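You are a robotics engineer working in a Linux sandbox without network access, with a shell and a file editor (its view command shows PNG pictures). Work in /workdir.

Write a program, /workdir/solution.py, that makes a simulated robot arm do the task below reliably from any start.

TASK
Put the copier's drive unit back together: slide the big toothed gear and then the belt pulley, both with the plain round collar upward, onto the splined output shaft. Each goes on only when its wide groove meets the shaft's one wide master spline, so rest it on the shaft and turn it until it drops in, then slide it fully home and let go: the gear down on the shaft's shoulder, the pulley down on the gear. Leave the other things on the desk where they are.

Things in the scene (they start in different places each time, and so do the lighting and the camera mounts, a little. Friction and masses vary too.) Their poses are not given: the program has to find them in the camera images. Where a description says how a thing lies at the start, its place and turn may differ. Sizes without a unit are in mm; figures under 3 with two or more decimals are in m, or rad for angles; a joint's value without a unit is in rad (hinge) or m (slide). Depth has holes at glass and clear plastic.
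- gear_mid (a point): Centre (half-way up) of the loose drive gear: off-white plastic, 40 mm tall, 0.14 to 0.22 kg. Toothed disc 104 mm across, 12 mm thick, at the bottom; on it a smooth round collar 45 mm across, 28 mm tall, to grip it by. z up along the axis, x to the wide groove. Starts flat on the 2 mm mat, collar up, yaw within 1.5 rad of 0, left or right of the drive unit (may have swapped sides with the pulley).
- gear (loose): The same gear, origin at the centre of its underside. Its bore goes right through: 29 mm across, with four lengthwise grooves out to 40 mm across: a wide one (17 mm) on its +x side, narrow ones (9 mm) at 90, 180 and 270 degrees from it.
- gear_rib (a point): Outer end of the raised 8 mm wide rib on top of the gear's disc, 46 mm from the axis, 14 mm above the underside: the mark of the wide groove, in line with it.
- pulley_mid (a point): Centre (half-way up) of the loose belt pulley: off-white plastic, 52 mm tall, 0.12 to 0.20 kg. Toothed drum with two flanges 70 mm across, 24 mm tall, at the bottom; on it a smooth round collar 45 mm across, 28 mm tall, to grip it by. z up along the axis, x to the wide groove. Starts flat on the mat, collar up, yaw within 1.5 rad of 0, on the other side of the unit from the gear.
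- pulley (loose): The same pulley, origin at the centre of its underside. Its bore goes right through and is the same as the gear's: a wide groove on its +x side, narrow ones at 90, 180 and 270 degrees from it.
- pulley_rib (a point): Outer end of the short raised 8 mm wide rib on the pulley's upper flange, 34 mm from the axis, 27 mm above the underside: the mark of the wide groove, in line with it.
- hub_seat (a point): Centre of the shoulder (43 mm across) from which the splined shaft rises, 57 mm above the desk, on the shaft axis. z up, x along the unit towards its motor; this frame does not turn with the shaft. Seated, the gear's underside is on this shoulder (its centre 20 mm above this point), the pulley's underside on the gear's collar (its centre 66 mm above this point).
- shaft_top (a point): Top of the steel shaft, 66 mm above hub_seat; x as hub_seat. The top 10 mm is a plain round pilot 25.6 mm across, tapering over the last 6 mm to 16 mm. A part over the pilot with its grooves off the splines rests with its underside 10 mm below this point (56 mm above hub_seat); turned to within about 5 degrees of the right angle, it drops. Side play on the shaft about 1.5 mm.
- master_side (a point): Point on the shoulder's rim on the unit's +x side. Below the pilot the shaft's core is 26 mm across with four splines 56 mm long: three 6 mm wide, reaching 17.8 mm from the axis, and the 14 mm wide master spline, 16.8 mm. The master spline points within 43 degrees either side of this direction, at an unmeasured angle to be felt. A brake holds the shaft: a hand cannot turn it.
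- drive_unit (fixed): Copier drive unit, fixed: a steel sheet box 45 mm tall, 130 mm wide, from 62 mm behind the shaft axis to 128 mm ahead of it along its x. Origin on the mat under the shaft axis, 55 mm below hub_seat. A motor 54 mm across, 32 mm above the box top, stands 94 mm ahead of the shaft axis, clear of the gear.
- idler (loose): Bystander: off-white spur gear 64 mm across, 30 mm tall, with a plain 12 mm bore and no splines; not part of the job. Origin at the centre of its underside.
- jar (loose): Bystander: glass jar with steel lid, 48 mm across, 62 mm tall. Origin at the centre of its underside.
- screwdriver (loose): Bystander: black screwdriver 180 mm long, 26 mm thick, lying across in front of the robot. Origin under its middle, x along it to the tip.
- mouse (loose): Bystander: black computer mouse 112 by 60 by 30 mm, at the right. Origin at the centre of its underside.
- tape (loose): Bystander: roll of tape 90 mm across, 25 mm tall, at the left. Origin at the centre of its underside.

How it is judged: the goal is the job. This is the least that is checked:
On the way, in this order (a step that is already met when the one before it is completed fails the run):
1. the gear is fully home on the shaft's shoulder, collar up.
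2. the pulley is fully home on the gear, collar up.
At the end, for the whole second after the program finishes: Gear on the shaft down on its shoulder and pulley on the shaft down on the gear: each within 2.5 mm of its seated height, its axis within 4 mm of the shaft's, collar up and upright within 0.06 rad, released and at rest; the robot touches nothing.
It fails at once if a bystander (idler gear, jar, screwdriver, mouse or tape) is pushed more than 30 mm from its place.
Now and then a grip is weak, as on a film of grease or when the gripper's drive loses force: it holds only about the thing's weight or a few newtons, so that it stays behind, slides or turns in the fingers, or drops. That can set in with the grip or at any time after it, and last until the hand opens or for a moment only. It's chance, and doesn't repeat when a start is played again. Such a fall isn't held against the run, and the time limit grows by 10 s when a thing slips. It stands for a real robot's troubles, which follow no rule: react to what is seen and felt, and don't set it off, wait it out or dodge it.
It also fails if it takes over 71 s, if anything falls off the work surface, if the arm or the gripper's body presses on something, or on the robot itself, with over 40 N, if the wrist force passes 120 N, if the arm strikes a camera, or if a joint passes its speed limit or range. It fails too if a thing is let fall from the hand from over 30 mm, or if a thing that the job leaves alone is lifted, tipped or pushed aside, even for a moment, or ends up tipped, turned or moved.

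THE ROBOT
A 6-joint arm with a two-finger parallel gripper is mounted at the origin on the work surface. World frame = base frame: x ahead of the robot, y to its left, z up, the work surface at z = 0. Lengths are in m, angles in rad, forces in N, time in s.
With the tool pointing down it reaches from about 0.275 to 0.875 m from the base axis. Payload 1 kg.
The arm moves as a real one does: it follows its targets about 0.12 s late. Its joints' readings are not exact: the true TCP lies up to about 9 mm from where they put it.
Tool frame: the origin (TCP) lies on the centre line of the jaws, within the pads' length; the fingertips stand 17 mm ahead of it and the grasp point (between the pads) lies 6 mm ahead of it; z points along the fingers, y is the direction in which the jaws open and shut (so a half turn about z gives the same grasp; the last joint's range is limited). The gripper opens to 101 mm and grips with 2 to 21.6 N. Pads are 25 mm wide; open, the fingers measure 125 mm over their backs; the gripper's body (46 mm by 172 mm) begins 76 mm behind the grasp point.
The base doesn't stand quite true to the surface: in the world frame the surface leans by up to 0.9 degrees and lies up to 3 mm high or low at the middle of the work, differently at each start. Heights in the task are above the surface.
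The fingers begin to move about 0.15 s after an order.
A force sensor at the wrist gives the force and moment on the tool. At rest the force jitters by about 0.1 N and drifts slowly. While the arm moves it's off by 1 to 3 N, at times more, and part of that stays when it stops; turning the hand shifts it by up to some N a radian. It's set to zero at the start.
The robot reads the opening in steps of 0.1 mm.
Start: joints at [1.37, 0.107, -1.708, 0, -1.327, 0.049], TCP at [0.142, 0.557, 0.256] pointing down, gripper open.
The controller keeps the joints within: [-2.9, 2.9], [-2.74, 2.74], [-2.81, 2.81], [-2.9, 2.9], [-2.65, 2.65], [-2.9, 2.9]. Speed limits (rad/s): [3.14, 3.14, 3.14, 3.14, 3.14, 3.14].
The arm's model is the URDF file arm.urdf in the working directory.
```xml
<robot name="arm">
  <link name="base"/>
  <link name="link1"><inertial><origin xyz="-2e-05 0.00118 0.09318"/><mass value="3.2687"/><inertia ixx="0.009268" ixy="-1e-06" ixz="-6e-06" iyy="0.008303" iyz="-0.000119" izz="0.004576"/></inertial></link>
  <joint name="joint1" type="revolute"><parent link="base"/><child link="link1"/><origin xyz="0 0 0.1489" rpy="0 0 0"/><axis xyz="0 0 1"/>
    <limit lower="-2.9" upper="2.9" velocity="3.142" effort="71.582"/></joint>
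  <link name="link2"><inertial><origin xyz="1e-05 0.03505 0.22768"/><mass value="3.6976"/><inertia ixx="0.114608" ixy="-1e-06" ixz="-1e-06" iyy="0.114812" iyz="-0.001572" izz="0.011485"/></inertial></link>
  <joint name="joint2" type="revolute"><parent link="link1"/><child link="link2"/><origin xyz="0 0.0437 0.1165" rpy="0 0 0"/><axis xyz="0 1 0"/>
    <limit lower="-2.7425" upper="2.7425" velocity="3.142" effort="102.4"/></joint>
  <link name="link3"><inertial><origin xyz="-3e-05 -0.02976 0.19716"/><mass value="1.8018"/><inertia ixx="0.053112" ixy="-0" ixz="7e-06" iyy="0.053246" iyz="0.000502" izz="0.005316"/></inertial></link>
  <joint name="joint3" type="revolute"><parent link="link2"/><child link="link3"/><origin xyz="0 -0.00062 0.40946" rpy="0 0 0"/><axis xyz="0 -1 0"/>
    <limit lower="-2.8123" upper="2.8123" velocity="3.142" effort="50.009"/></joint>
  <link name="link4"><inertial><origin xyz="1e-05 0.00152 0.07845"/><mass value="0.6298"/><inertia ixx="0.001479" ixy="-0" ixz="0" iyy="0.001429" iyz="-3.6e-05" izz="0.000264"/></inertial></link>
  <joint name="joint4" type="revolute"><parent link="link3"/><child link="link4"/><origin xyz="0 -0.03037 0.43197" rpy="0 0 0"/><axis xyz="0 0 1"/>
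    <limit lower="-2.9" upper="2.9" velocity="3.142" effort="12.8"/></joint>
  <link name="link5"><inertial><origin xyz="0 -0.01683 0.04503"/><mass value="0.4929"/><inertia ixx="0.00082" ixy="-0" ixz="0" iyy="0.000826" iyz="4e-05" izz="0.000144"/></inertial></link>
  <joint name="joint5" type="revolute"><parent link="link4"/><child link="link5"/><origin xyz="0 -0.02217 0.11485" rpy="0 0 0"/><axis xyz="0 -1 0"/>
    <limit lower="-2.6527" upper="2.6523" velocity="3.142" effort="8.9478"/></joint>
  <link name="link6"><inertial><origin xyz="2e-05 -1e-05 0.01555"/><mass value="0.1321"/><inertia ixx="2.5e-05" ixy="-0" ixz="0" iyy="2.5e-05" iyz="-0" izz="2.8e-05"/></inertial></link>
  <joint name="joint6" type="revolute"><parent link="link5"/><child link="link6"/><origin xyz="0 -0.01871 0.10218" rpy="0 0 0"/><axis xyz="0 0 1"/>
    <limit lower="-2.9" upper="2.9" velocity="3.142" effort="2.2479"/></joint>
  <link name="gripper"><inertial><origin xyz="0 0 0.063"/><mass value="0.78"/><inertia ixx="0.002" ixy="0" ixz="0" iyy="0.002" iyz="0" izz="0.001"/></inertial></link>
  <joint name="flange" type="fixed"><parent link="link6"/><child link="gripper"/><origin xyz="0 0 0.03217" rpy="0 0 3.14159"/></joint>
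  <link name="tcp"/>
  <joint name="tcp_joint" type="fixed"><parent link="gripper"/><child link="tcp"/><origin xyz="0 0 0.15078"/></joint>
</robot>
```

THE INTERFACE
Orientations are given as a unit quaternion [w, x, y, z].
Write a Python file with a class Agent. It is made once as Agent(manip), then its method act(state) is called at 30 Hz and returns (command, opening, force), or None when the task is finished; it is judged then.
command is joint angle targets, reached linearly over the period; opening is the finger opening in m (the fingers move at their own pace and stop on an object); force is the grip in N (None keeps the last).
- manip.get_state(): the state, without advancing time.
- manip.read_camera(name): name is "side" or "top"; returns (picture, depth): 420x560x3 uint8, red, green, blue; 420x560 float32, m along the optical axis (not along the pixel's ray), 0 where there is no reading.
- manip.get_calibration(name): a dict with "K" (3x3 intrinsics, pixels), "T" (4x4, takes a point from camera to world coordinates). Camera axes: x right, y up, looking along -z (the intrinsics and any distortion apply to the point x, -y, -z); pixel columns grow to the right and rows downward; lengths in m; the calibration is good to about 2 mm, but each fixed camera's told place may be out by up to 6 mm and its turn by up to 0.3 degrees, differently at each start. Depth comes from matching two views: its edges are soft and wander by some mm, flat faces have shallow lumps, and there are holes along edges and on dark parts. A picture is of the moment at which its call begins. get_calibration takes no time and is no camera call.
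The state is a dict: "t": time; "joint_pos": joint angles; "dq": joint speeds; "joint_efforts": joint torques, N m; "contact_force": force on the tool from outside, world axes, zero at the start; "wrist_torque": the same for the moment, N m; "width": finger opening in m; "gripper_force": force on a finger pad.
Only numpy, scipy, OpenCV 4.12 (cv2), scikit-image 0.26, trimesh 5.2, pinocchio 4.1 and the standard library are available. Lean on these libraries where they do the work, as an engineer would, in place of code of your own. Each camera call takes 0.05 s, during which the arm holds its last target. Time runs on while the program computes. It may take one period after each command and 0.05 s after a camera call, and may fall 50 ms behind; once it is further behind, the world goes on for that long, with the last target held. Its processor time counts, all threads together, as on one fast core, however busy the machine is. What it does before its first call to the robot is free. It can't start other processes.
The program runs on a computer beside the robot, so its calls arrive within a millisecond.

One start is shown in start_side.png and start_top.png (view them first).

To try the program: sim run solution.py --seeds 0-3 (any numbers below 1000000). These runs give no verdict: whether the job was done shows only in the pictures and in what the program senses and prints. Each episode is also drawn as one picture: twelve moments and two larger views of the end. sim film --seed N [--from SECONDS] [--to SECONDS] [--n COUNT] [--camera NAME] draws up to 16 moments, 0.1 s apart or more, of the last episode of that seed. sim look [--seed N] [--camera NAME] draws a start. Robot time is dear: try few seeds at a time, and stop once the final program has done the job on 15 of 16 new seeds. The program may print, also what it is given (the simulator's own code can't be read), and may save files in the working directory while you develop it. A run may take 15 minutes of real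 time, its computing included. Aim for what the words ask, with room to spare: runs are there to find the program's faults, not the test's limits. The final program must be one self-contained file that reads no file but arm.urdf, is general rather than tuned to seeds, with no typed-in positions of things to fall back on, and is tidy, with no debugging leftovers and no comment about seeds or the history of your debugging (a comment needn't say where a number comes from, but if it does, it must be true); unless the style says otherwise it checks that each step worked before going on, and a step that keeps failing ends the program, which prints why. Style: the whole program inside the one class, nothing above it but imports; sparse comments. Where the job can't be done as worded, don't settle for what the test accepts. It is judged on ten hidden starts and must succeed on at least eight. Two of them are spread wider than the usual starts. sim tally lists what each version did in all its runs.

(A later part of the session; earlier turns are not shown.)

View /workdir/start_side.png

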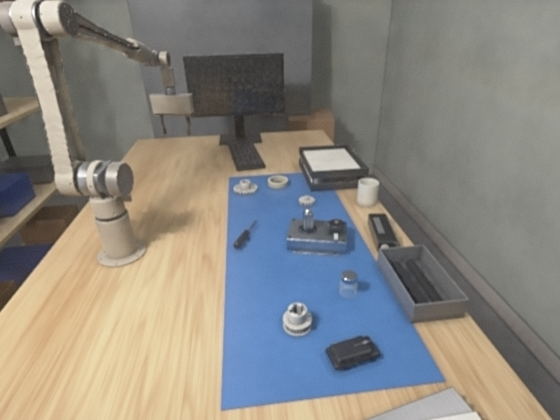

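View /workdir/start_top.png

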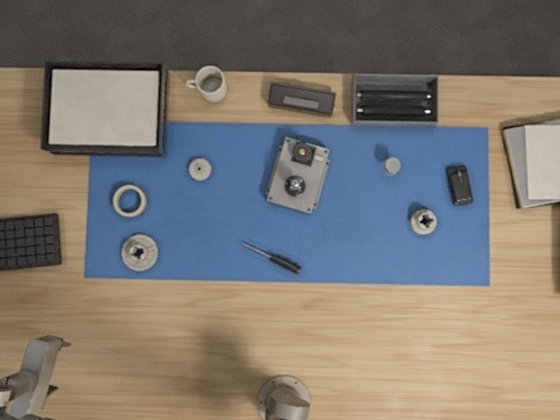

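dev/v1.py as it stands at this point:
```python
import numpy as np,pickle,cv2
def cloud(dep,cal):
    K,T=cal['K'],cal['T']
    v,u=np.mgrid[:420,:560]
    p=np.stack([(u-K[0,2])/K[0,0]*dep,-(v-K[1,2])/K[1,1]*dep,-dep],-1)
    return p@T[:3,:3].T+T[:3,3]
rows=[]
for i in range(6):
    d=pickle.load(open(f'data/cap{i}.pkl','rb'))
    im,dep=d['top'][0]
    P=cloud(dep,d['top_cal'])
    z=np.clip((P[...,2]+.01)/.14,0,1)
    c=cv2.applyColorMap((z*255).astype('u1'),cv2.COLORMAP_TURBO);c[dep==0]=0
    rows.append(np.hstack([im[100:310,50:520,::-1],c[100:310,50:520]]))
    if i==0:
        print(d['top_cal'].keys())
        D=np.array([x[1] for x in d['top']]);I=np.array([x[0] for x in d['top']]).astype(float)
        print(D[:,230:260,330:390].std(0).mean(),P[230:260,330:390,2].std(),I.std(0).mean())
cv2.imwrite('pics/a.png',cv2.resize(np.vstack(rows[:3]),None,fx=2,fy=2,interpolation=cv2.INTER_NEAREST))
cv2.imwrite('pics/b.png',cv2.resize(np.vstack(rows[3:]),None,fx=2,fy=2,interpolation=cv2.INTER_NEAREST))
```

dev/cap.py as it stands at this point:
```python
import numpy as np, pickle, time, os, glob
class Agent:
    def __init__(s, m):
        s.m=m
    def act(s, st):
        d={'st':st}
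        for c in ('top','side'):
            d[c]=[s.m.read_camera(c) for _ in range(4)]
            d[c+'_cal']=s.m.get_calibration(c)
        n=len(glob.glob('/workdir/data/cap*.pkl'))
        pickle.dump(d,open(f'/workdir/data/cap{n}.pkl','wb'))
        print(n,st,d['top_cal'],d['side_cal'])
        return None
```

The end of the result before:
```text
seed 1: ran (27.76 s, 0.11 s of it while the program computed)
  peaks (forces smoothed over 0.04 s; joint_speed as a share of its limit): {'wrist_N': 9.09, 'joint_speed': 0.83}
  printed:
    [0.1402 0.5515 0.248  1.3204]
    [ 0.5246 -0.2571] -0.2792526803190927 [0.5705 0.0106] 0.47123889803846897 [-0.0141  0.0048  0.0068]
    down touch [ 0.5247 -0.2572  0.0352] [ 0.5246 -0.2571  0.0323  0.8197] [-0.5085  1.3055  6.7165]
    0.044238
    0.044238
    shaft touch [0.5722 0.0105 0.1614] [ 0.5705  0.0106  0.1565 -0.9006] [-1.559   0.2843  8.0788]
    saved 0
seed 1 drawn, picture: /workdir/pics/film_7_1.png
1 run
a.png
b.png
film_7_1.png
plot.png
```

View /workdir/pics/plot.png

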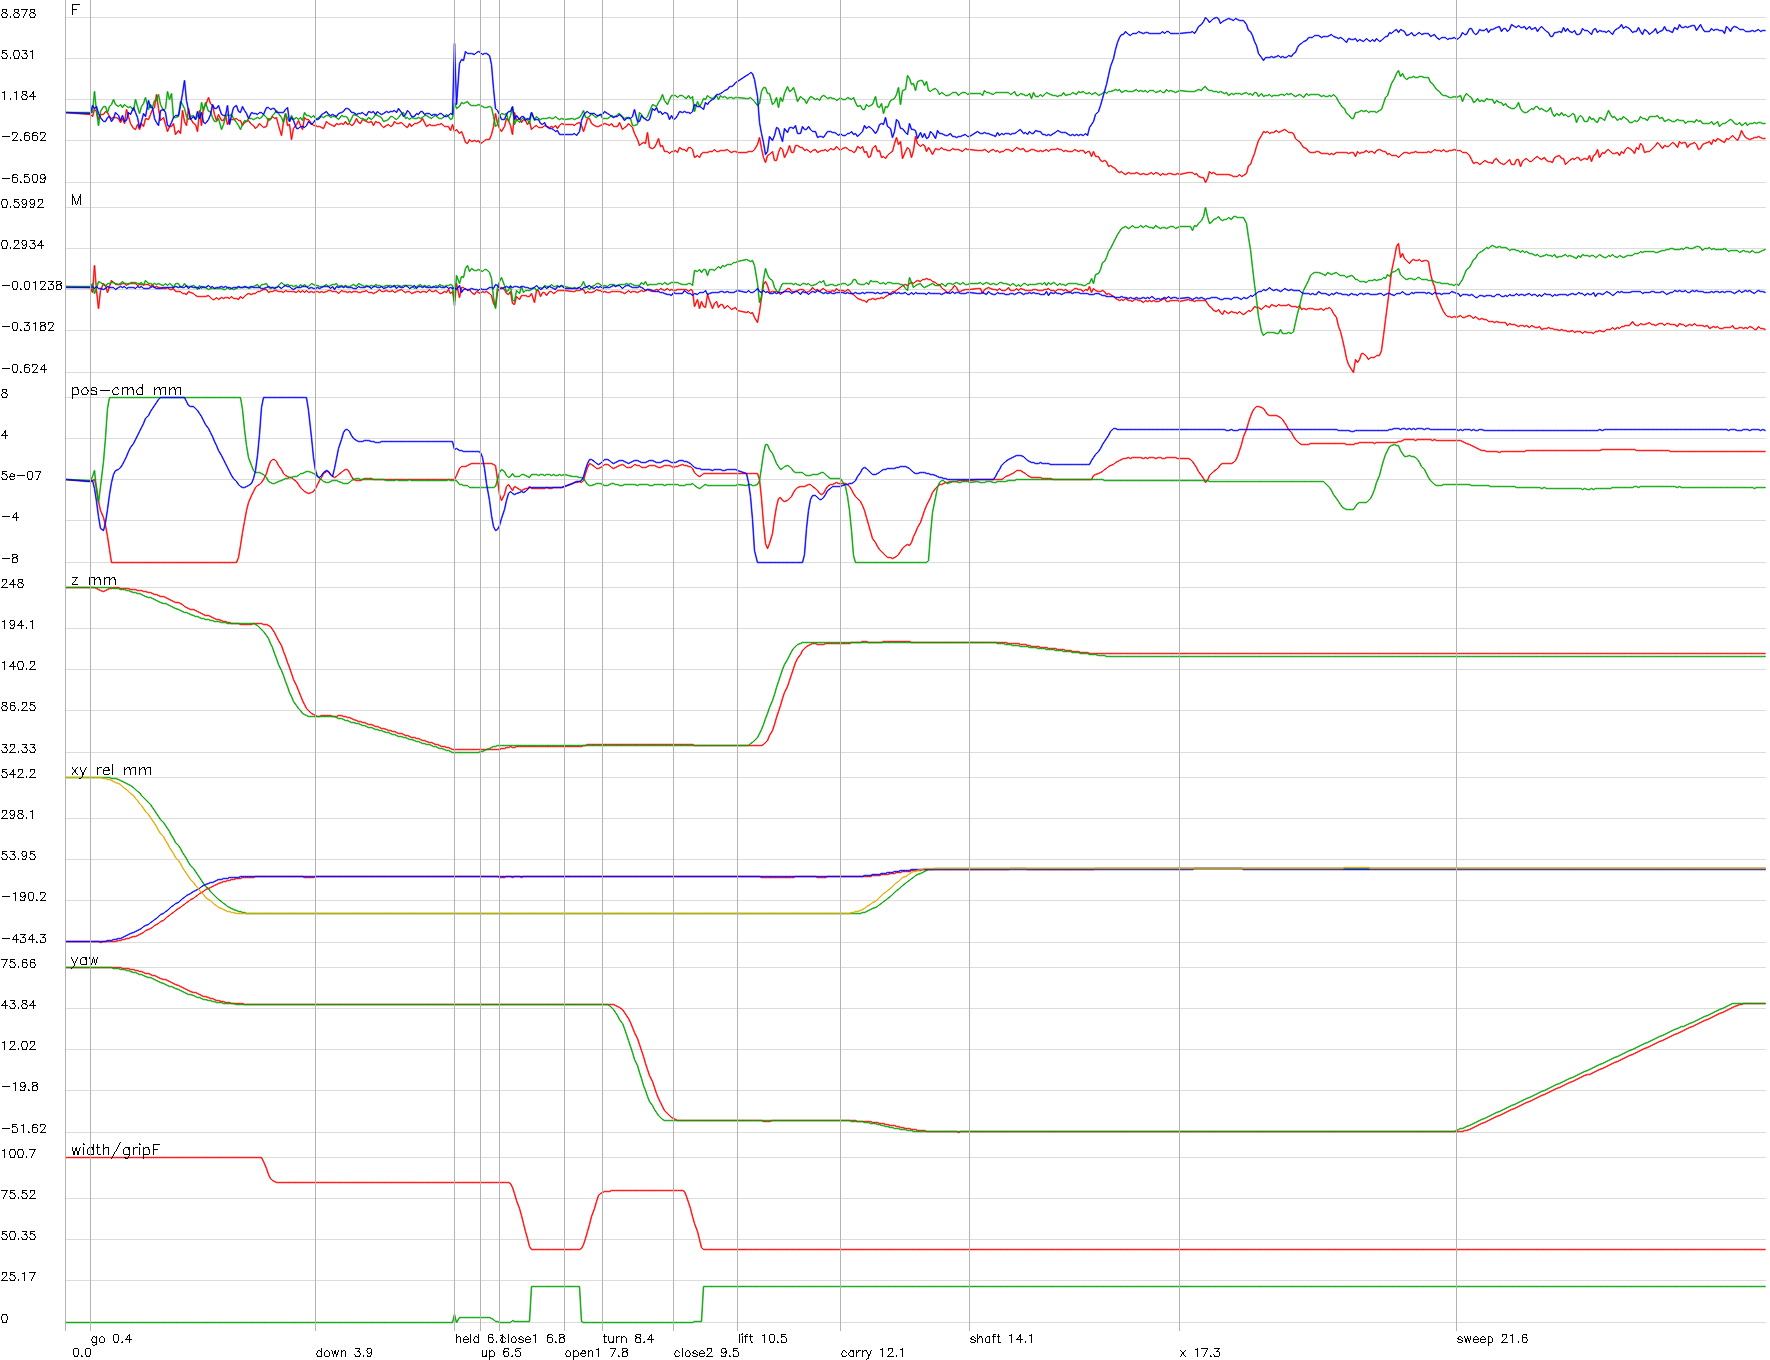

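```bash
cd /workdir; cat > dev/v3.py <<'E'
import sys,numpy as np,pickle,cv2
def proj(p,cal):
    K,T=cal['K'],cal['T']; c=(p-T[:3,3])@T[:3,:3]
    return K[0,2]+K[0,0]*c[0]/-c[2],K[1,2]-K[1,1]*c[1]/-c[2]
log,sh=pickle.load(open(sys.argv[1],'rb'))
rows=[]
for cam in('top','side'):
    r=[]
    for k,v in sh.items():
        p=v['pos'] if k!='start' else sh['g1']['pos']
        (im,dep),cal=v[cam]
        a=cv2.resize(cv2.getRectSubPix(im[...,::-1].copy(),(90,90),proj(p,cal)),(360,360),interpolation=cv2.INTER_CUBIC)
        cv2.circle(a,(180,180),2,(0,0,255),-1);cv2.putText(a,k,(5,15),0,.5,(0,255,255));r.append(a)
    rows.append(np.hstack(r))
cv2.imwrite('pics/a.png',np.vstack(rows))
E
python3 dev/v3.py data/exp0.pkl
```

View /workdir/pics/a.png

View /workdir/pics/film_7_1.png

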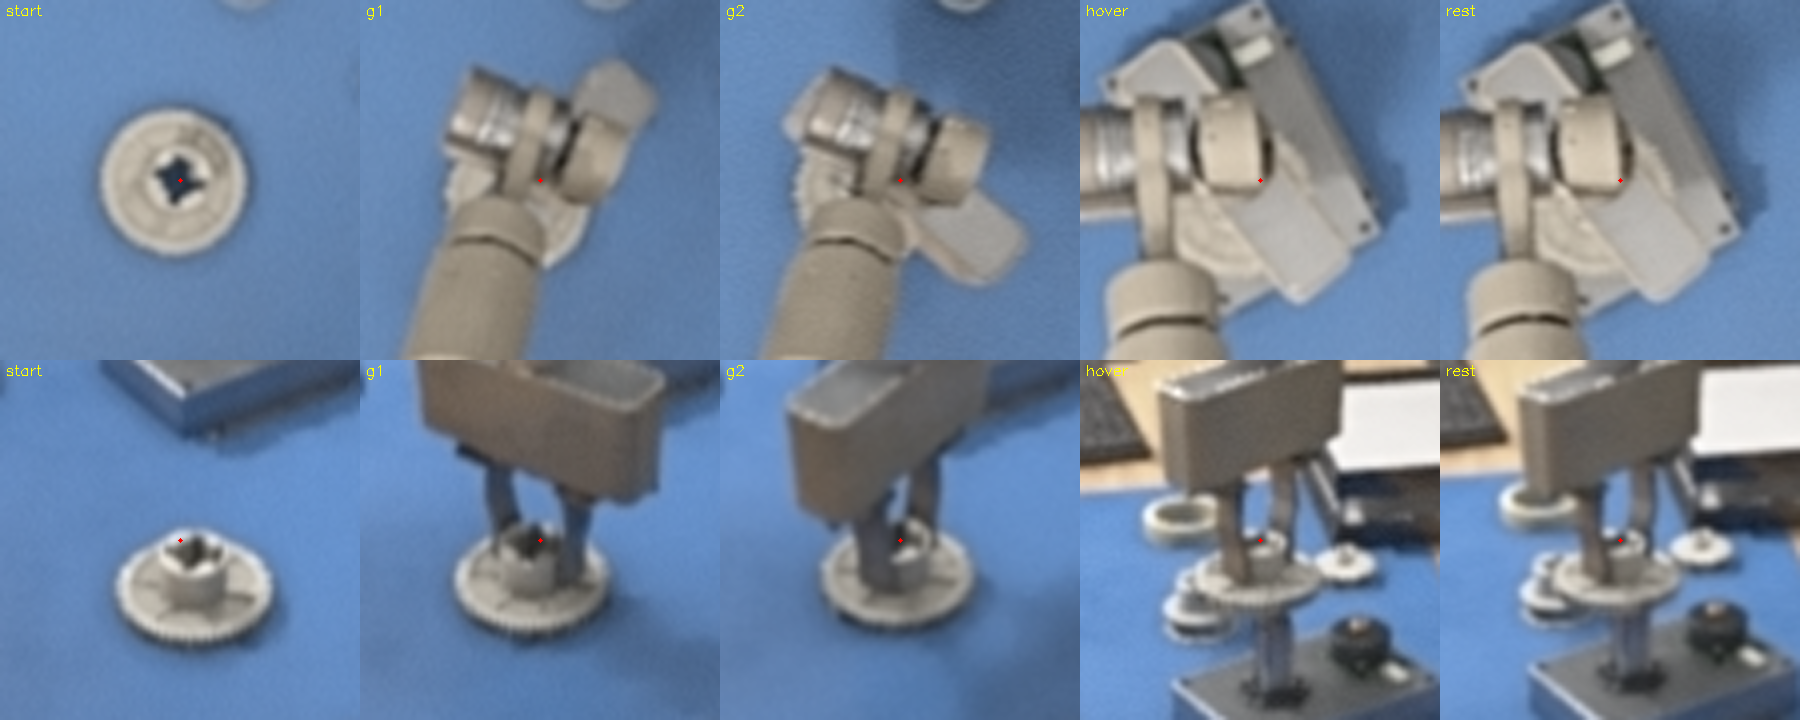

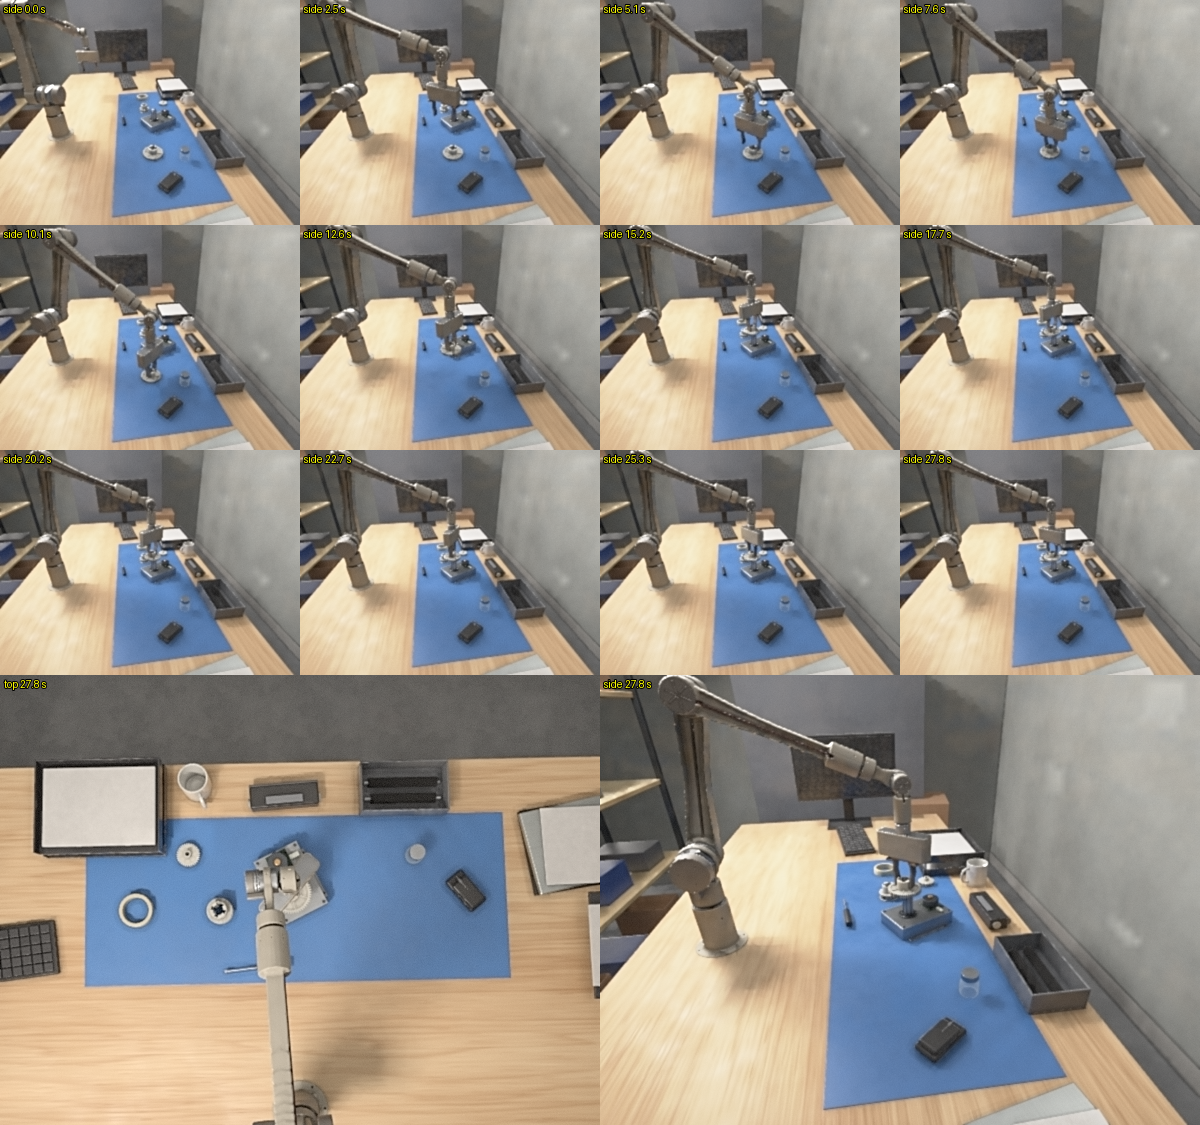

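```bash
cd /workdir; cat > solution.py <<'E'
from collections import deque
from types import SimpleNamespace

import cv2
import numpy as np
import pinocchio as pin
from scipy import ndimage, optimize


class Agent:
    """Fits the gear and then the pulley on the splined shaft.

    The top camera finds things, the fingertips measure heights, and the wrist
    sensor guides the fitting. Steps are generators that yield once per period.
    """

    class StepFailed(Exception):
        pass

    DT = 1 / 30
    ATTEMPTS = 4

    # Heights are above the mat; a part's disc and top are above its underside.
    MAT = 0.002
    BOX_TOP = 0.045
    SPLINE_TOP = 0.111
    SHAFT_TOP = 0.121
    COLLAR = 0.045
    PARTS = (
        SimpleNamespace(name="gear", radius=0.052, disc=0.012, top=0.040, seat=0.055),
        SimpleNamespace(name="pulley", radius=0.035, disc=0.024, top=0.052, seat=0.095),
    )

    FINGERTIP = 0.017
    TIP_GAP = 0.004
    SENSOR_LEVER = 0.19
    GRIP = 21.6
    WIDE, AJAR = 0.085, 0.056
    TRAVEL_Z = 0.20
    ASIDE_X = 0.30
    HALF_SWEEP = np.radians(52)
    TURN_RATE = np.radians(28)

    CELL = 0.002
    MAP_ORIGIN = np.array([0.2, -0.7])
    MAP_SHAPE = (330, 700)

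    def __init__(self, manip):
        self.manip = manip
        self.model = pin.buildModelFromUrdf("arm.urdf")
        self.data = self.model.createData()
        self.tcp = self.model.getFrameId("tcp")
        self.target = None
        self.opening = self.WIDE
        self.holding = False
        self.recent_z = deque(maxlen=7)
        self.plane = None
        self.offset = np.zeros(3)  # arm coordinates minus camera coordinates
        self.axis = None  # the shaft axis in arm coordinates
        self.steps = self.job()

    def act(self, state):
        self.state = state
        pose = self.forward(state["joint_pos"])
        self.pos = pose.translation
        self.yaw = np.arctan2(pose.rotation[1, 0], pose.rotation[0, 0])
        self.recent_z.append(self.pos[2])
        if self.target is None:
            self.q = np.array(state["joint_pos"])
            self.target = np.r_[self.pos, self.yaw]
        try:
            next(self.steps)
        except StopIteration:
            return None
        except self.StepFailed as error:
            self.say(f"giving up: {error}")
            return None
        self.q = self.inverse(self.target, self.q)
        return self.q, self.opening, self.GRIP

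    def say(self, text):
        print(f"{self.state['t']:5.1f} s  {text}")

    # ---- The job ----

    def job(self):
        self.look()
        self.find_unit()
        for part in self.PARTS:
            for _ in range(self.ATTEMPTS):
                try:
                    yield from self.fit(part)
                    break
                except self.StepFailed as error:
                    self.say(f"{part.name}: {error}")
                    yield from self.step_aside_and_look()
            else:
                raise self.StepFailed(f"the {part.name} is not on after {self.ATTEMPTS} attempts")
            self.say(f"the {part.name} is home")

    def fit(self, part):
        if self.height_on_shaft(part) is None:
            yield from self.pick(part)
            yield from self.rest_on_shaft(part)
        else:
            yield from self.reach_on_shaft(part)
        for _ in range(5):
            if self.holding:
                yield from self.turn_and_slide(part)
            yield from self.release(self.AJAR)
            gap = (yield from self.feel_underside(part)) - self.seat_z(part)
            if abs(gap) < 0.007:
                break
            if not 0 < gap < self.SHAFT_TOP - part.seat + 0.005:
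                raise self.StepFailed("not felt on the shaft")
            self.say(f"{part.name}: still {gap * 1000:.0f} mm high, taking a new grip")
            yield from self.grip_for_turn(part)
        else:
            raise self.StepFailed("does not go home")
        yield from self.step_aside_and_look()
        if self.height_on_shaft(part) is None:
            raise self.StepFailed("not seen on the shaft")

    def pick(self, part):
        """Centre the part with two crossed grips and lift it."""
        seen = self.find_part(part)
        xy = seen.xy + self.offset[:2]
        yaw = self.grip_yaw(seen)
        crossed = yaw + np.pi / 2 * np.sign(self.bearing(xy) - yaw)
        floor = self.mat_z(xy) + seen.base
        yield from self.straddle(part, xy, floor, crossed)
        yield from self.grip()
        yield from self.release(self.AJAR)
        felt = yield from self.feel_underside(part)
        if abs(felt - floor) > 0.018:
            raise self.StepFailed("its disc is not where it was seen")
        if seen.base == 0:
            self.offset[2] += felt - floor
        z = felt + self.reach(part)
        self.opening = self.WIDE
        yield from self.move(z=z, settle=0.1)
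        yield from self.move(yaw=yaw)
        yield from self.grip()

        if self.axis is None:
            # The part now stands where the jaws put it: seeing it there ties camera to arm.
            xy = self.pos[:2].copy()
            yield from self.step_aside_and_look()
            seen = self.find_part(part)
            if np.linalg.norm(xy - seen.xy) > 0.03:
                raise self.StepFailed("it did not stay where it was centred")
            self.offset[:2] = xy - seen.xy
            self.axis = self.shaft + self.offset[:2] - self.plane[:2] * (self.SHAFT_TOP - self.BOX_TOP)
            yield from self.travel(xy, z + 0.045, yaw)
            yield from self.move(z=z, speed=0.1, settle=0.2)
            yield from self.grip()

        self.hang = self.pos[2] - felt
        self.groove = self.wrap(seen.yaw - self.yaw)
        yield from self.move(z=self.mat_z(self.axis) + self.SHAFT_TOP + self.hang + 0.025)

    def rest_on_shaft(self, part):
        start = self.unit_yaw - self.HALF_SWEEP - self.groove
        middle = self.bearing(self.axis)
        start = middle + self.wrap(start + self.HALF_SWEEP - middle) - self.HALF_SWEEP
        yield from self.move(xy=self.axis, yaw=start, speed=0.35, settle=0.3)
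        self.tare()
        splines = self.mat_z(self.axis) + self.SPLINE_TOP + self.hang
        yield from self.press(7, splines - 0.008)
        if self.pos[2] > splines + 0.005:
            self.say(f"{part.name}: stands high, feeling for the pilot")
            yield from self.find_pilot()
            yield from self.press(7, splines - 0.008)

    def find_pilot(self):
        """Slide in a spiral until the bore sinks over the pilot or is caught by it."""
        centre, level, angle = self.target[:2].copy(), self.pos[2], 0.0
        while level - self.pos[2] < 0.003 and np.linalg.norm(self.side_force()) < 4:
            radius = 0.008 * angle / (2 * np.pi)
            if radius > 0.02:
                raise self.StepFailed("the pilot was not found")
            self.target[:2] = centre + radius * np.array([np.cos(angle), np.sin(angle)])
            angle += 0.025 * self.DT / max(radius, 0.004)
            self.regulate_push(5)
            yield from self.tick()
        self.target[:2] = self.pos[:2]

    def turn_and_slide(self, part):
        """Turn the resting part until it drops in, then push it down as far as it goes."""
        end = self.target[3] + 2 * self.HALF_SWEEP
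        splines = self.mat_z(self.axis) + self.SPLINE_TOP + self.hang
        while self.pos[2] > splines - 0.007:
            level = self.pos[2]
            while level - self.pos[2] < 0.0015 and self.twist() > -0.35:
                if self.target[3] >= end:
                    yield from self.wait(0.3)
                    if level - self.pos[2] < 0.0015:
                        return
                    break
                self.target[3] += self.TURN_RATE * self.DT
                self.yield_sideways()
                self.regulate_push(8)
                yield from self.tick()
            self.target[3] = self.yaw
            yield from self.press(10, splines - 0.010)
        for _ in range(3):
            yield from self.press(14, self.seat_z(part) + self.hang - 0.012)
            if self.pos[2] - self.hang < self.seat_z(part) + 0.007:
                self.axis = self.pos[:2].copy()
                return
            yield from self.wiggle()
        if self.pos[2] - self.hang > self.seat_z(part) + 0.025:
            self.say(f"{part.name}: sticks on the splines")

    def wiggle(self):
        for phase in np.linspace(0, 4 * np.pi, 24):
            self.target += np.array([0.0006 * np.cos(phase), 0.0006 * np.sin(phase), 0, 0.015 * np.cos(phase)])
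            self.regulate_push(14)
            yield from self.tick()

    def reach_on_shaft(self, part):
        """Put the open fingers round a part that was left on the shaft."""
        if self.axis is None:
            raise self.StepFailed("seen on the shaft before it was picked")
        floor = self.mat_z(self.axis) + self.height_on_shaft(part)
        yield from self.straddle(part, self.axis, floor, self.bearing(self.axis) - self.HALF_SWEEP)

    def grip_for_turn(self, part):
        underside = self.pos[2] - self.FINGERTIP - part.disc
        yield from self.move(z=underside + self.reach(part) + 0.001)
        yield from self.move(yaw=self.bearing(self.axis) - self.HALF_SWEEP, settle=0.2)
        self.tare()
        yield from self.grip()
        self.hang = self.pos[2] - underside
        yield from self.press(7, self.pos[2] - 0.010)

    def straddle(self, part, xy, floor, yaw):
        """Lower the open fingers half-way down the collar."""
        tips_on_top = floor + part.top + self.FINGERTIP
        self.opening = self.WIDE
        yield from self.travel(xy, tips_on_top + 0.015, yaw)
        self.tare()
        while self.target[2] > tips_on_top - 0.014:
            if self.push() > 6:
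                yield from self.move(z=self.pos[2] + 0.006)
                break
            self.target[2] -= 0.06 * self.DT
            yield from self.tick()

    def feel_underside(self, part):
        """Touch the part's disc with the fingertips; returns the height of its underside."""
        self.tare()
        yield from self.press(7, self.pos[2] - 0.04, compliant=False)
        return self.pos[2] - self.FINGERTIP - part.disc

    def step_aside_and_look(self):
        yield from self.release(self.WIDE)
        xy = np.array([self.ASIDE_X, self.target[1]])
        yield from self.travel(xy, self.TRAVEL_Z, self.target[3])
        self.look()

    def grip_yaw(self, seen):
        """A hand yaw clear of the rib that keeps the wrist far from its limits."""
        here, there = self.bearing(seen.xy), self.bearing(self.shaft)

        def strain(turn):
            return max(abs(self.wrap(seen.yaw + turn - here)),
                       abs(self.wrap(self.unit_yaw + turn - there)) + self.HALF_SWEEP)

        turn = min(np.radians([45, 135, 225, 315]), key=strain)
        return here + self.wrap(seen.yaw + turn - here)

    def reach(self, part):
        return part.disc + self.TIP_GAP + self.FINGERTIP

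    def mat_z(self, xy):
        return self.MAT + self.plane[:2] @ (xy - self.mat_middle) + self.offset[2]

    def seat_z(self, part):
        return self.mat_z(self.axis) + part.seat

    @staticmethod
    def bearing(xy):
        return np.arctan2(xy[1], xy[0])

    @staticmethod
    def wrap(angle):
        return (angle + np.pi) % (2 * np.pi) - np.pi

    # ---- Motion and touch ----

    def forward(self, q):
        pin.framesForwardKinematics(self.model, self.data, np.asarray(q))
        return self.data.oMf[self.tcp].copy()

    def inverse(self, target, q):
        """Joint angles near q for the tool pointing down at (x, y, z, yaw)."""
        rotation = pin.rpy.rpyToMatrix(np.pi, 0, target[3])
        for _ in range(15):
            pose = self.forward(q)
            error = np.r_[target[:3] - pose.translation, pin.log3(rotation @ pose.rotation.T)]
            if np.linalg.norm(error) < 1e-6:
                break
            jacobian = pin.computeFrameJacobian(self.model, self.data, q, self.tcp, pin.LOCAL_WORLD_ALIGNED)
            q = q + np.linalg.lstsq(jacobian, error, rcond=1e-3)[0]
        return np.clip(q, self.model.lowerPositionLimit + 0.03, self.model.upperPositionLimit - 0.03)

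    def tick(self):
        yield
        if self.holding and self.state["width"] < self.COLLAR - 0.008:
            raise self.StepFailed("it slipped out of the fingers")

    def wait(self, seconds):
        for _ in range(round(seconds / self.DT)):
            yield from self.tick()

    def follow(self, path, speed, settle):
        """Run along path(0..1), easing in and out, within the speed and the joints' limits."""
        points = np.array([path(u) for u in np.linspace(0, 1, 21)])
        joints = [self.q]
        for point in points[1:]:
            joints.append(self.inverse(point, joints[-1]))
        length = np.linalg.norm(np.diff(points[:, :3], axis=0), axis=1).sum()
        swing = 20 * np.abs(np.diff(joints, axis=0)).max()
        duration = max(np.pi / 2 * length / speed, np.pi / 2 * swing / 2.3, 1.7 * np.sqrt(length), 0.15)
        for u in np.linspace(0, np.pi, int(duration / self.DT) + 2)[1:]:
            self.target = path((1 - np.cos(u)) / 2)
            yield from self.tick()
        yield from self.wait(settle)

    def move(self, xy=None, z=None, yaw=None, speed=0.3, settle=0.0):
        start, goal = self.target.copy(), self.target.copy()
        for index, value in ((slice(0, 2), xy), (2, z), (3, yaw)):
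            if value is not None:
                goal[index] = value
        yield from self.follow(lambda u: start + u * (goal - start), speed, settle)

    def travel(self, xy, z, yaw):
        """Move the empty hand up, across above everything on the desk, and down."""
        clear = max(self.TRAVEL_Z, z)
        if self.target[2] < clear - 0.001:
            yield from self.move(z=clear, speed=0.5)
        yield from self.move(xy, clear, yaw, speed=0.75)
        yield from self.move(z=z, speed=0.5, settle=0.15)

    def grip(self):
        self.opening = 0.0
        yield from self.fingers_at_rest()
        if abs(self.state["width"] - self.COLLAR) > 0.005:
            raise self.StepFailed(f"the jaws closed to {self.state['width'] * 1000:.0f} mm, not on the collar")
        self.holding = True

    def release(self, opening):
        self.holding = False
        self.target[2] = max(self.target[2], self.pos[2])
        self.opening = opening
        for _ in range(45):
            if self.state["width"] > min(opening - 0.003, self.AJAR + 0.01):
                return
            yield from self.tick()
        raise self.StepFailed("the fingers do not open")

    def fingers_at_rest(self):
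        yield from self.wait(0.25)
        widths = deque(maxlen=4)
        for _ in range(45):
            widths.append(self.state["width"])
            if len(widths) == 4 and np.ptp(widths) < 0.0003:
                return
            yield from self.tick()

    def tare(self):
        self.force_zero = np.array(self.state["contact_force"])
        self.moment_zero = np.array(self.state["wrist_torque"])

    def push(self):
        return self.state["contact_force"][2] - self.force_zero[2]

    def twist(self):
        return self.state["wrist_torque"][2] - self.moment_zero[2]

    def side_force(self):
        # Taken from the moment, which shifts far less than the force when the hand turns.
        moment = self.state["wrist_torque"] - self.moment_zero
        return np.array([-moment[1], moment[0]]) / self.SENSOR_LEVER

    def regulate_push(self, force):
        self.target[2] -= np.clip(0.003 * (force - self.push()), -0.03, 0.045) * self.DT

    def yield_sideways(self):
        force = self.side_force()
        excess = max(0.0, 1 - 0.6 / max(np.linalg.norm(force), 1e-6))
        self.target[:2] += np.clip(0.003 * excess * force, -0.015, 0.015) * self.DT

    def press(self, force, lowest, compliant=True):
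        """Go down until the hand stands still under the force, or has reached the lowest height."""
        loaded = 0
        for _ in range(round(6 / self.DT)):
            self.regulate_push(force)
            if compliant:
                self.yield_sideways()
                self.target[3] += np.clip(0.5 * (self.twist() - np.clip(self.twist(), -0.1, 0.1)), -0.2, 0.2) * self.DT
            yield from self.tick()
            loaded = loaded + 1 if self.push() > 0.65 * force else 0
            still = np.ptp(self.recent_z) < 0.0004
            if self.pos[2] < lowest or (still and loaded >= (8 if compliant else 3)):
                return
        raise self.StepFailed("no firm contact")

    # ---- Vision ----

    def look(self):
        """Take pictures from above and make a map of heights over the mat."""
        calibration = self.manip.get_calibration("top")
        self.K, self.T = calibration["K"], calibration["T"]
        pictures, depths = zip(*(self.manip.read_camera("top") for _ in range(3)))
        self.rgb = np.mean(pictures, axis=0, dtype=np.float32)
        self.grey = cv2.cvtColor(self.rgb, cv2.COLOR_RGB2GRAY)
        readings = np.count_nonzero(depths, axis=0)
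        v, u = np.nonzero(readings)
        depth = np.sum(depths, axis=0)[v, u] / readings[v, u]
        rays = np.c_[(u - self.K[0, 2]) / self.K[0, 0], (self.K[1, 2] - v) / self.K[1, 1], -np.ones(len(u))]
        points = (rays * depth[:, None]) @ self.T[:3, :3].T + self.T[:3, 3]

        if self.plane is None:
            red, _, blue = self.rgb[v, u].T
            mat = points[(blue > 1.35 * red) & (np.abs(points[:, 2]) < 0.04)]
            if len(mat) < 2000:
                raise self.StepFailed("the mat is not seen")
            self.mat_middle = mat[:, :2].mean(axis=0)
            self.plane = np.linalg.lstsq(np.c_[mat[:, :2], np.ones(len(mat))], mat[:, 2], rcond=None)[0]

        heights = points[:, 2] - points[:, :2] @ self.plane[:2] - self.plane[2]
        cells = np.rint((points[:, :2] - self.MAP_ORIGIN) / self.CELL).astype(int)
        inside = np.all((cells >= 0) & (cells < self.MAP_SHAPE), axis=1)
        index = np.ravel_multi_index(cells[inside].T, self.MAP_SHAPE)
        total, count = (
            cv2.GaussianBlur(np.bincount(index, w, np.prod(self.MAP_SHAPE)).reshape(self.MAP_SHAPE), (0, 0), 1)
            for w in (heights[inside], np.ones(len(index))))
        self.heights = (total / (count + 1e-6)).astype(np.float32)

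    def picture_at(self, image, x, y, height):
        """Sample an image at points lying the given height above the mat."""
        z = self.plane[0] * x + self.plane[1] * y + self.plane[2] + height
        p = (np.stack([x, y, z], axis=-1) - self.T[:3, 3]) @ self.T[:3, :3]
        u = self.K[0, 2] - self.K[0, 0] * p[..., 0] / p[..., 2]
        v = self.K[1, 2] + self.K[1, 1] * p[..., 1] / p[..., 2]
        return cv2.remap(image, u.astype(np.float32), v.astype(np.float32), cv2.INTER_CUBIC)

    def heights_at(self, x, y):
        cells = [(x - self.MAP_ORIGIN[0]) / self.CELL, (y - self.MAP_ORIGIN[1]) / self.CELL]
        return ndimage.map_coordinates(self.heights, cells, order=1)

    @staticmethod
    def patch(count, step):
        line = np.arange(-count, count + 1) * step
        return np.meshgrid(line, line, indexing="ij")

    def match_profile(self, radii, levels):
        """For every map cell, the misfit and the base height of a stepped round shape centred there."""
        r = np.hypot(*self.patch(32, self.CELL))
        shape = np.select([r < radius for radius in radii], levels, levels[-1])
        shape = cv2.GaussianBlur(shape, (0, 0), 1.8)
        weight = (r < radii[-1]) / np.maximum(r, 0.02)
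        weight /= weight.sum()

        def correlate(image, kernel):
            return cv2.filter2D(image, -1, kernel.astype(np.float32), borderType=cv2.BORDER_CONSTANT)

        base = correlate(self.heights, weight) - np.sum(weight * shape)
        square = (correlate(self.heights ** 2, weight) - 2 * correlate(self.heights, weight * shape)
                  + np.sum(weight * shape ** 2))
        return np.sqrt(np.maximum(square - base ** 2, 0)), base

    def fit_circle(self, image, xy, radius, height):
        """Fit a circle to an edge that brightens outward; returns centre, radius and share of edge found."""
        angle = np.linspace(0, 2 * np.pi, 72, endpoint=False)
        ray = np.c_[np.cos(angle), np.sin(angle)]
        for span in (0.009, 0.005):
            r = radius + np.arange(-span, span, 0.0004)
            profiles = self.picture_at(image, xy[0] + ray[:, :1] * r, xy[1] + ray[:, 1:] * r, height)
            slope = ndimage.gaussian_filter1d(profiles, 2.5, axis=1, order=1, mode="nearest")
            edge = xy + ray * r[slope.argmax(axis=1), None]
            fit = optimize.least_squares(lambda c: np.hypot(*(edge - c[:2]).T) - c[2], [*xy, radius],
                                         loss="cauchy", f_scale=0.0007, x_scale=0.001)
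            xy, radius = fit.x[:2], fit.x[2]
        return xy, radius, np.mean(np.abs(fit.fun) < 0.0015)

    def find_unit(self):
        misfit, base = self.match_profile([0.015, 0.026, 0.055], [0.118, 0.055, self.BOX_TOP])
        misfit = np.hypot(misfit, base / 2)
        if misfit.min() > 0.012:
            raise self.StepFailed("the drive unit is not seen")
        rough = self.MAP_ORIGIN + self.CELL * np.array(np.unravel_index(misfit.argmin(), misfit.shape))
        # The dark bearing flange round the shaft has a sharper edge than the depth map.
        centre, _, share = self.fit_circle(self.grey, rough, 0.029, self.BOX_TOP + 0.003)
        self.shaft = centre if share > 0.5 and np.linalg.norm(centre - rough) < 0.009 else rough

        x, y = self.patch(40, 0.004)
        seen = self.heights_at(self.shaft[0] + x, self.shaft[1] + y)

        def box_misfit(yaw):
            ahead, aside = x * np.cos(yaw) + y * np.sin(yaw), y * np.cos(yaw) - x * np.sin(yaw)
            box = (ahead > -0.062) & (ahead < 0.128) & (np.abs(aside) < 0.065)
            motor = np.hypot(ahead - 0.094, aside) < 0.027
            return np.minimum(np.abs(seen - self.BOX_TOP * box - 0.032 * motor), 0.03).sum()

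        self.unit_yaw = min(np.radians(np.arange(-180, 180, 1.5)), key=box_misfit)

    def find_part(self, part):
        """Place, base height and groove direction of a loose part that stands collar up."""
        misfit, base = self.match_profile([0.0155, self.COLLAR / 2, part.radius, part.radius + 0.011],
                                          [0.01, part.top, part.disc, 0])
        misfit[(base < -0.015) | (base > 0.09)] = 1
        for _ in range(8):
            cell = np.unravel_index(misfit.argmin(), misfit.shape)
            cv2.circle(misfit, (int(cell[1]), int(cell[0])), 15, 1, -1)
            level = float(base[cell]) if base[cell] > 0.015 else 0
            rough = self.MAP_ORIGIN + self.CELL * np.array(cell)
            xy, radius, share = self.fit_circle(-self.rgb[..., 0], rough, part.radius, level + part.disc - 0.003)
            if share > 0.45 and abs(radius - part.radius) < 0.003:
                yaw, unexplained = self.fit_bore(part, xy, level)
                if unexplained < 0.4:
                    return SimpleNamespace(xy=xy, base=level, yaw=yaw)
        raise self.StepFailed("not seen standing collar up anywhere")

    def fit_bore(self, part, xy, base):
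        """Fit a drawing of the grooved bore to the picture; returns its yaw and the relative misfit."""
        x, y = self.patch(28, 0.001)
        face = np.hypot(x, y) < self.COLLAR / 2
        seen = self.picture_at(self.grey, xy[0] + x, xy[1] + y, base + part.top)[face]
        parallax = (xy - self.T[:2, 3]) / (self.T[2, 3] - base - part.top) * part.top

        def within(distance):
            return np.clip(0.5 - distance / 0.001, 0, 1)

        def bore(x, y, yaw):
            # A little under the true size, as the bright plastic bleeds into the dark hole.
            a, b = x * np.cos(yaw) + y * np.sin(yaw), y * np.cos(yaw) - x * np.sin(yaw)
            r = np.hypot(x, y)
            grooves = np.minimum(np.minimum(np.abs(a), np.abs(b)) - 0.0039, np.maximum(np.abs(b) - 0.0078, -a))
            return within(np.minimum(r - 0.013, np.maximum(grooves, r - 0.0189)))

        def as_imaged(layer):
            soft = cv2.GaussianBlur(layer, (0, 0), 3.1)
            return (4 * soft - 3 * cv2.GaussianBlur(soft, (0, 0), 3.5))[face]

        def residual(p):
            px, py = x - p[1], y - p[2]
            mouth = bore(px, py, p[0])
            through = mouth * bore(px + parallax[0], py + parallax[1], p[0])
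            wall, core = mouth - through, within(np.hypot(px, py) - 0.0155)
            layers = np.c_[as_imaged(wall * core), as_imaged(wall * (1 - core)), as_imaged(through),
                           np.ones(len(seen)), 50 * x[face], 50 * y[face]]
            shades = np.linalg.solve(layers.T @ layers + 1e-3 * np.eye(6), layers.T @ seen)
            return layers @ shades - seen

        rough = min(np.radians(np.arange(0, 360, 15)), key=lambda yaw: np.sum(residual([yaw, 0, 0]) ** 2))
        fits = [optimize.least_squares(residual, [rough + k * np.pi / 2, 0, 0], x_scale=[0.05, 0.001, 0.001],
                                       ftol=1e-2, max_nfev=8) for k in range(4)]
        best = min(fits, key=lambda fit: fit.cost)
        return self.wrap(best.x[0]), np.std(best.fun) / np.std(seen)

    def height_on_shaft(self, part):
        """Rough height of the part's underside if it is seen on the shaft, else None."""
        angle, r = np.meshgrid(np.linspace(0, 2 * np.pi, 48, endpoint=False),
                               np.linspace(0.026, part.radius - 0.005, 5))
        ring = self.heights_at(self.shaft[0] + r * np.cos(angle), self.shaft[1] + r * np.sin(angle))
        low, middle = np.percentile(ring, [25, 50]) - part.disc
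        return middle if low > part.seat - 0.013 else None
E
cat > dev/mk.sh <<'E'
#!/bin/bash
# builds dev/logged.py = solution + logging
cd /workdir
sed 's/^class Agent:/class Base:/' solution.py > dev/logged.py
cat dev/tail.py >> dev/logged.py
[ -n "$1" ] && cat "$1" >> dev/logged.py
true
E
chmod +x dev/mk.sh
cat > dev/tail.py <<'E'

import pickle, os
class Agent(Base):
    def __init__(s,m):
        super().__init__(m); s.log=[]; s.shots={}; s.looks=[]
        np.set_printoptions(precision=4,suppress=True)
    def look(s):
        m=s.manip; got=[]
        class W:
            def read_camera(_,n): got.append(m.read_camera(n)); return got[-1]
            def get_calibration(_,n): return m.get_calibration(n)
        s.manip=W(); super().look(); s.manip=m
        s.shots[s.state['t']]=dict(top=got,top_cal=m.get_calibration('top'))
    def find_part(s,p):
        r=super().find_part(p); s.say(f'seen {p.name} {r.xy} {r.base} {np.degrees(r.yaw):.1f} | shaft {s.shaft} {np.degrees(s.unit_yaw):.0f}'); return r
    def height_on_shaft(s,p):
        r=super().height_on_shaft(p)
        if r: s.say(f'on shaft {r-p.seat:.4f}')
        return r
    def rest_on_shaft(s,p):
        a=s.axis.copy()
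        yield from super().rest_on_shaft(p)
        s.say(f'rest: off {s.offset} dxy {(s.pos[:2]-a)*1e3} dz {(s.pos[2]-s.hang-s.mat_z(s.axis)-s.SPLINE_TOP)*1e3:.1f} hang {s.hang:.4f}')
    def turn_and_slide(s,p):
        a=s.axis.copy()
        yield from super().turn_and_slide(p)
        s.say(f'slid: dxy {(s.pos[:2]-a)*1e3} dz {(s.pos[2]-s.hang-s.seat_z(p))*1e3:.1f} angle {np.degrees(s.wrap(s.yaw+s.groove-s.unit_yaw)):.1f}')
    def feel_underside(s,p):
        r=yield from super().feel_underside(p)
        s.say(f'felt {(r-s.mat_z(s.pos[:2]))*1e3:.1f}'); return r
    def act(s,st):
        r=super().act(st)
        g=s.steps; names=[]
        while g is not None and g.gi_frame is not None: names.append(g.gi_code.co_name); g=g.gi_yieldfrom
        names=[n for n in names if n not in('tick','wait','follow','fingers_at_rest')]
        s.log.append(dict(st,tag=(names or [''])[-1][:6],c=s.target.copy(),pos=s.pos,yw=s.yaw,open=s.opening))
        if r is None:
            n=f'{s.shaft[0]*1e3:.0f}_{s.shaft[1]*1e3:.0f}'; pickle.dump((s.log,s.shots),open(f'data/r{n}.pkl','wb')); print(f'saved data/r{n}.pkl')
        return r
E
cat > dev/off.py <<'E'
import sys,pickle,time,numpy as np,glob
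sys.path.insert(0,'.');from solution import Agent
class M:
    def __init__(s,d): s.d=d;s.i=0
    def read_camera(s,n): s.i+=1;return s.d['top'][(s.i-1)%len(s.d['top'])]
    def get_calibration(s,n): return s.d['top_cal']
if __name__=='__main__':
  for f in sorted(glob.glob('data/cap*')):
    a=Agent(M(pickle.load(open(f,'rb'))));t=time.process_time();a.look();a.find_unit()
    fb=a.fit_bore
    def g(*k): r=fb(*k);print('  bore',np.round(r,2),end='');return r
    a.fit_bore=g
    print(a.shaft,a.unit_yaw,[(a.find_part(p),a.height_on_shaft(p)) for p in a.PARTS],time.process_time()-t)
E
python3 dev/off.py
```

```text
  bore [-0.29  0.21]  bore [-0.32  0.15][0.57050571 0.010558  ] 0.47123889803846897 [(namespace(xy=array([ 0.52455315, -0.25706861]), base=0, yaw=np.float64(-0.2902892609803409)), None), (namespace(xy=array([0.52895799, 0.21979516]), base=0, yaw=np.float64(-0.3224797805121362)), None)] 0.8074154
  bore [-1.07  0.22]  bore [-1.04  0.17][ 0.64878814 -0.05143212] -0.39269908169872414 [(namespace(xy=array([ 0.51374309, -0.28314383]), base=0, yaw=np.float64(-1.0714135676248837)), None), (namespace(xy=array([0.52018274, 0.3775615 ]), base=0, yaw=np.float64(-1.0353373808736244)), None)] 0.779159548
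  bore [-1.    0.18]  bore [0.07 0.13][0.49681107 0.05227131] 0.10471975511965978 [(namespace(xy=array([ 0.49951547, -0.41940506]), base=0, yaw=np.float64(-0.9996289814157784)), None), (namespace(xy=array([0.45506906, 0.25480663]), base=0, yaw=np.float64(0.06768906110582718)), None)] 0.759707428
  bore [0.51 0.23]  bore [-1.66  0.13][ 0.51133349 -0.03833238] -0.47123889803846897 [(namespace(xy=array([ 0.57792624, -0.34945317]), base=0, yaw=np.float64(0.5085126445977739)), None), (namespace(xy=array([0.45176094, 0.22565026]), base=0, yaw=np.float64(-1.656380718364698)), None)] 0.815765877
  bore [-1.23  0.21]  bore [-0.71  0.17][ 0.61695243 -0.02581909] -0.20943951023931956 [(namespace(xy=array([0.54419081, 0.25432957]), base=0, yaw=np.float64(-1.2340041778926434)), None), (namespace(xy=array([ 0.47519809, -0.19412975]), base=0, yaw=np.float64(-0.7064975391872181)), None)] 0.8546709009999995
  bore [-1.21  0.17]  bore [0.05 0.19][ 0.55791384 -0.02848947] -0.4188790204786391 [(namespace(xy=array([ 0.48324925, -0.22796148]), base=0, yaw=np.float64(-1.2059037572270803)), None), (namespace(xy=array([0.58677149, 0.28540361]), base=0, yaw=np.float64(0.04780792961442781)), None)] 0.8780295160000007
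```

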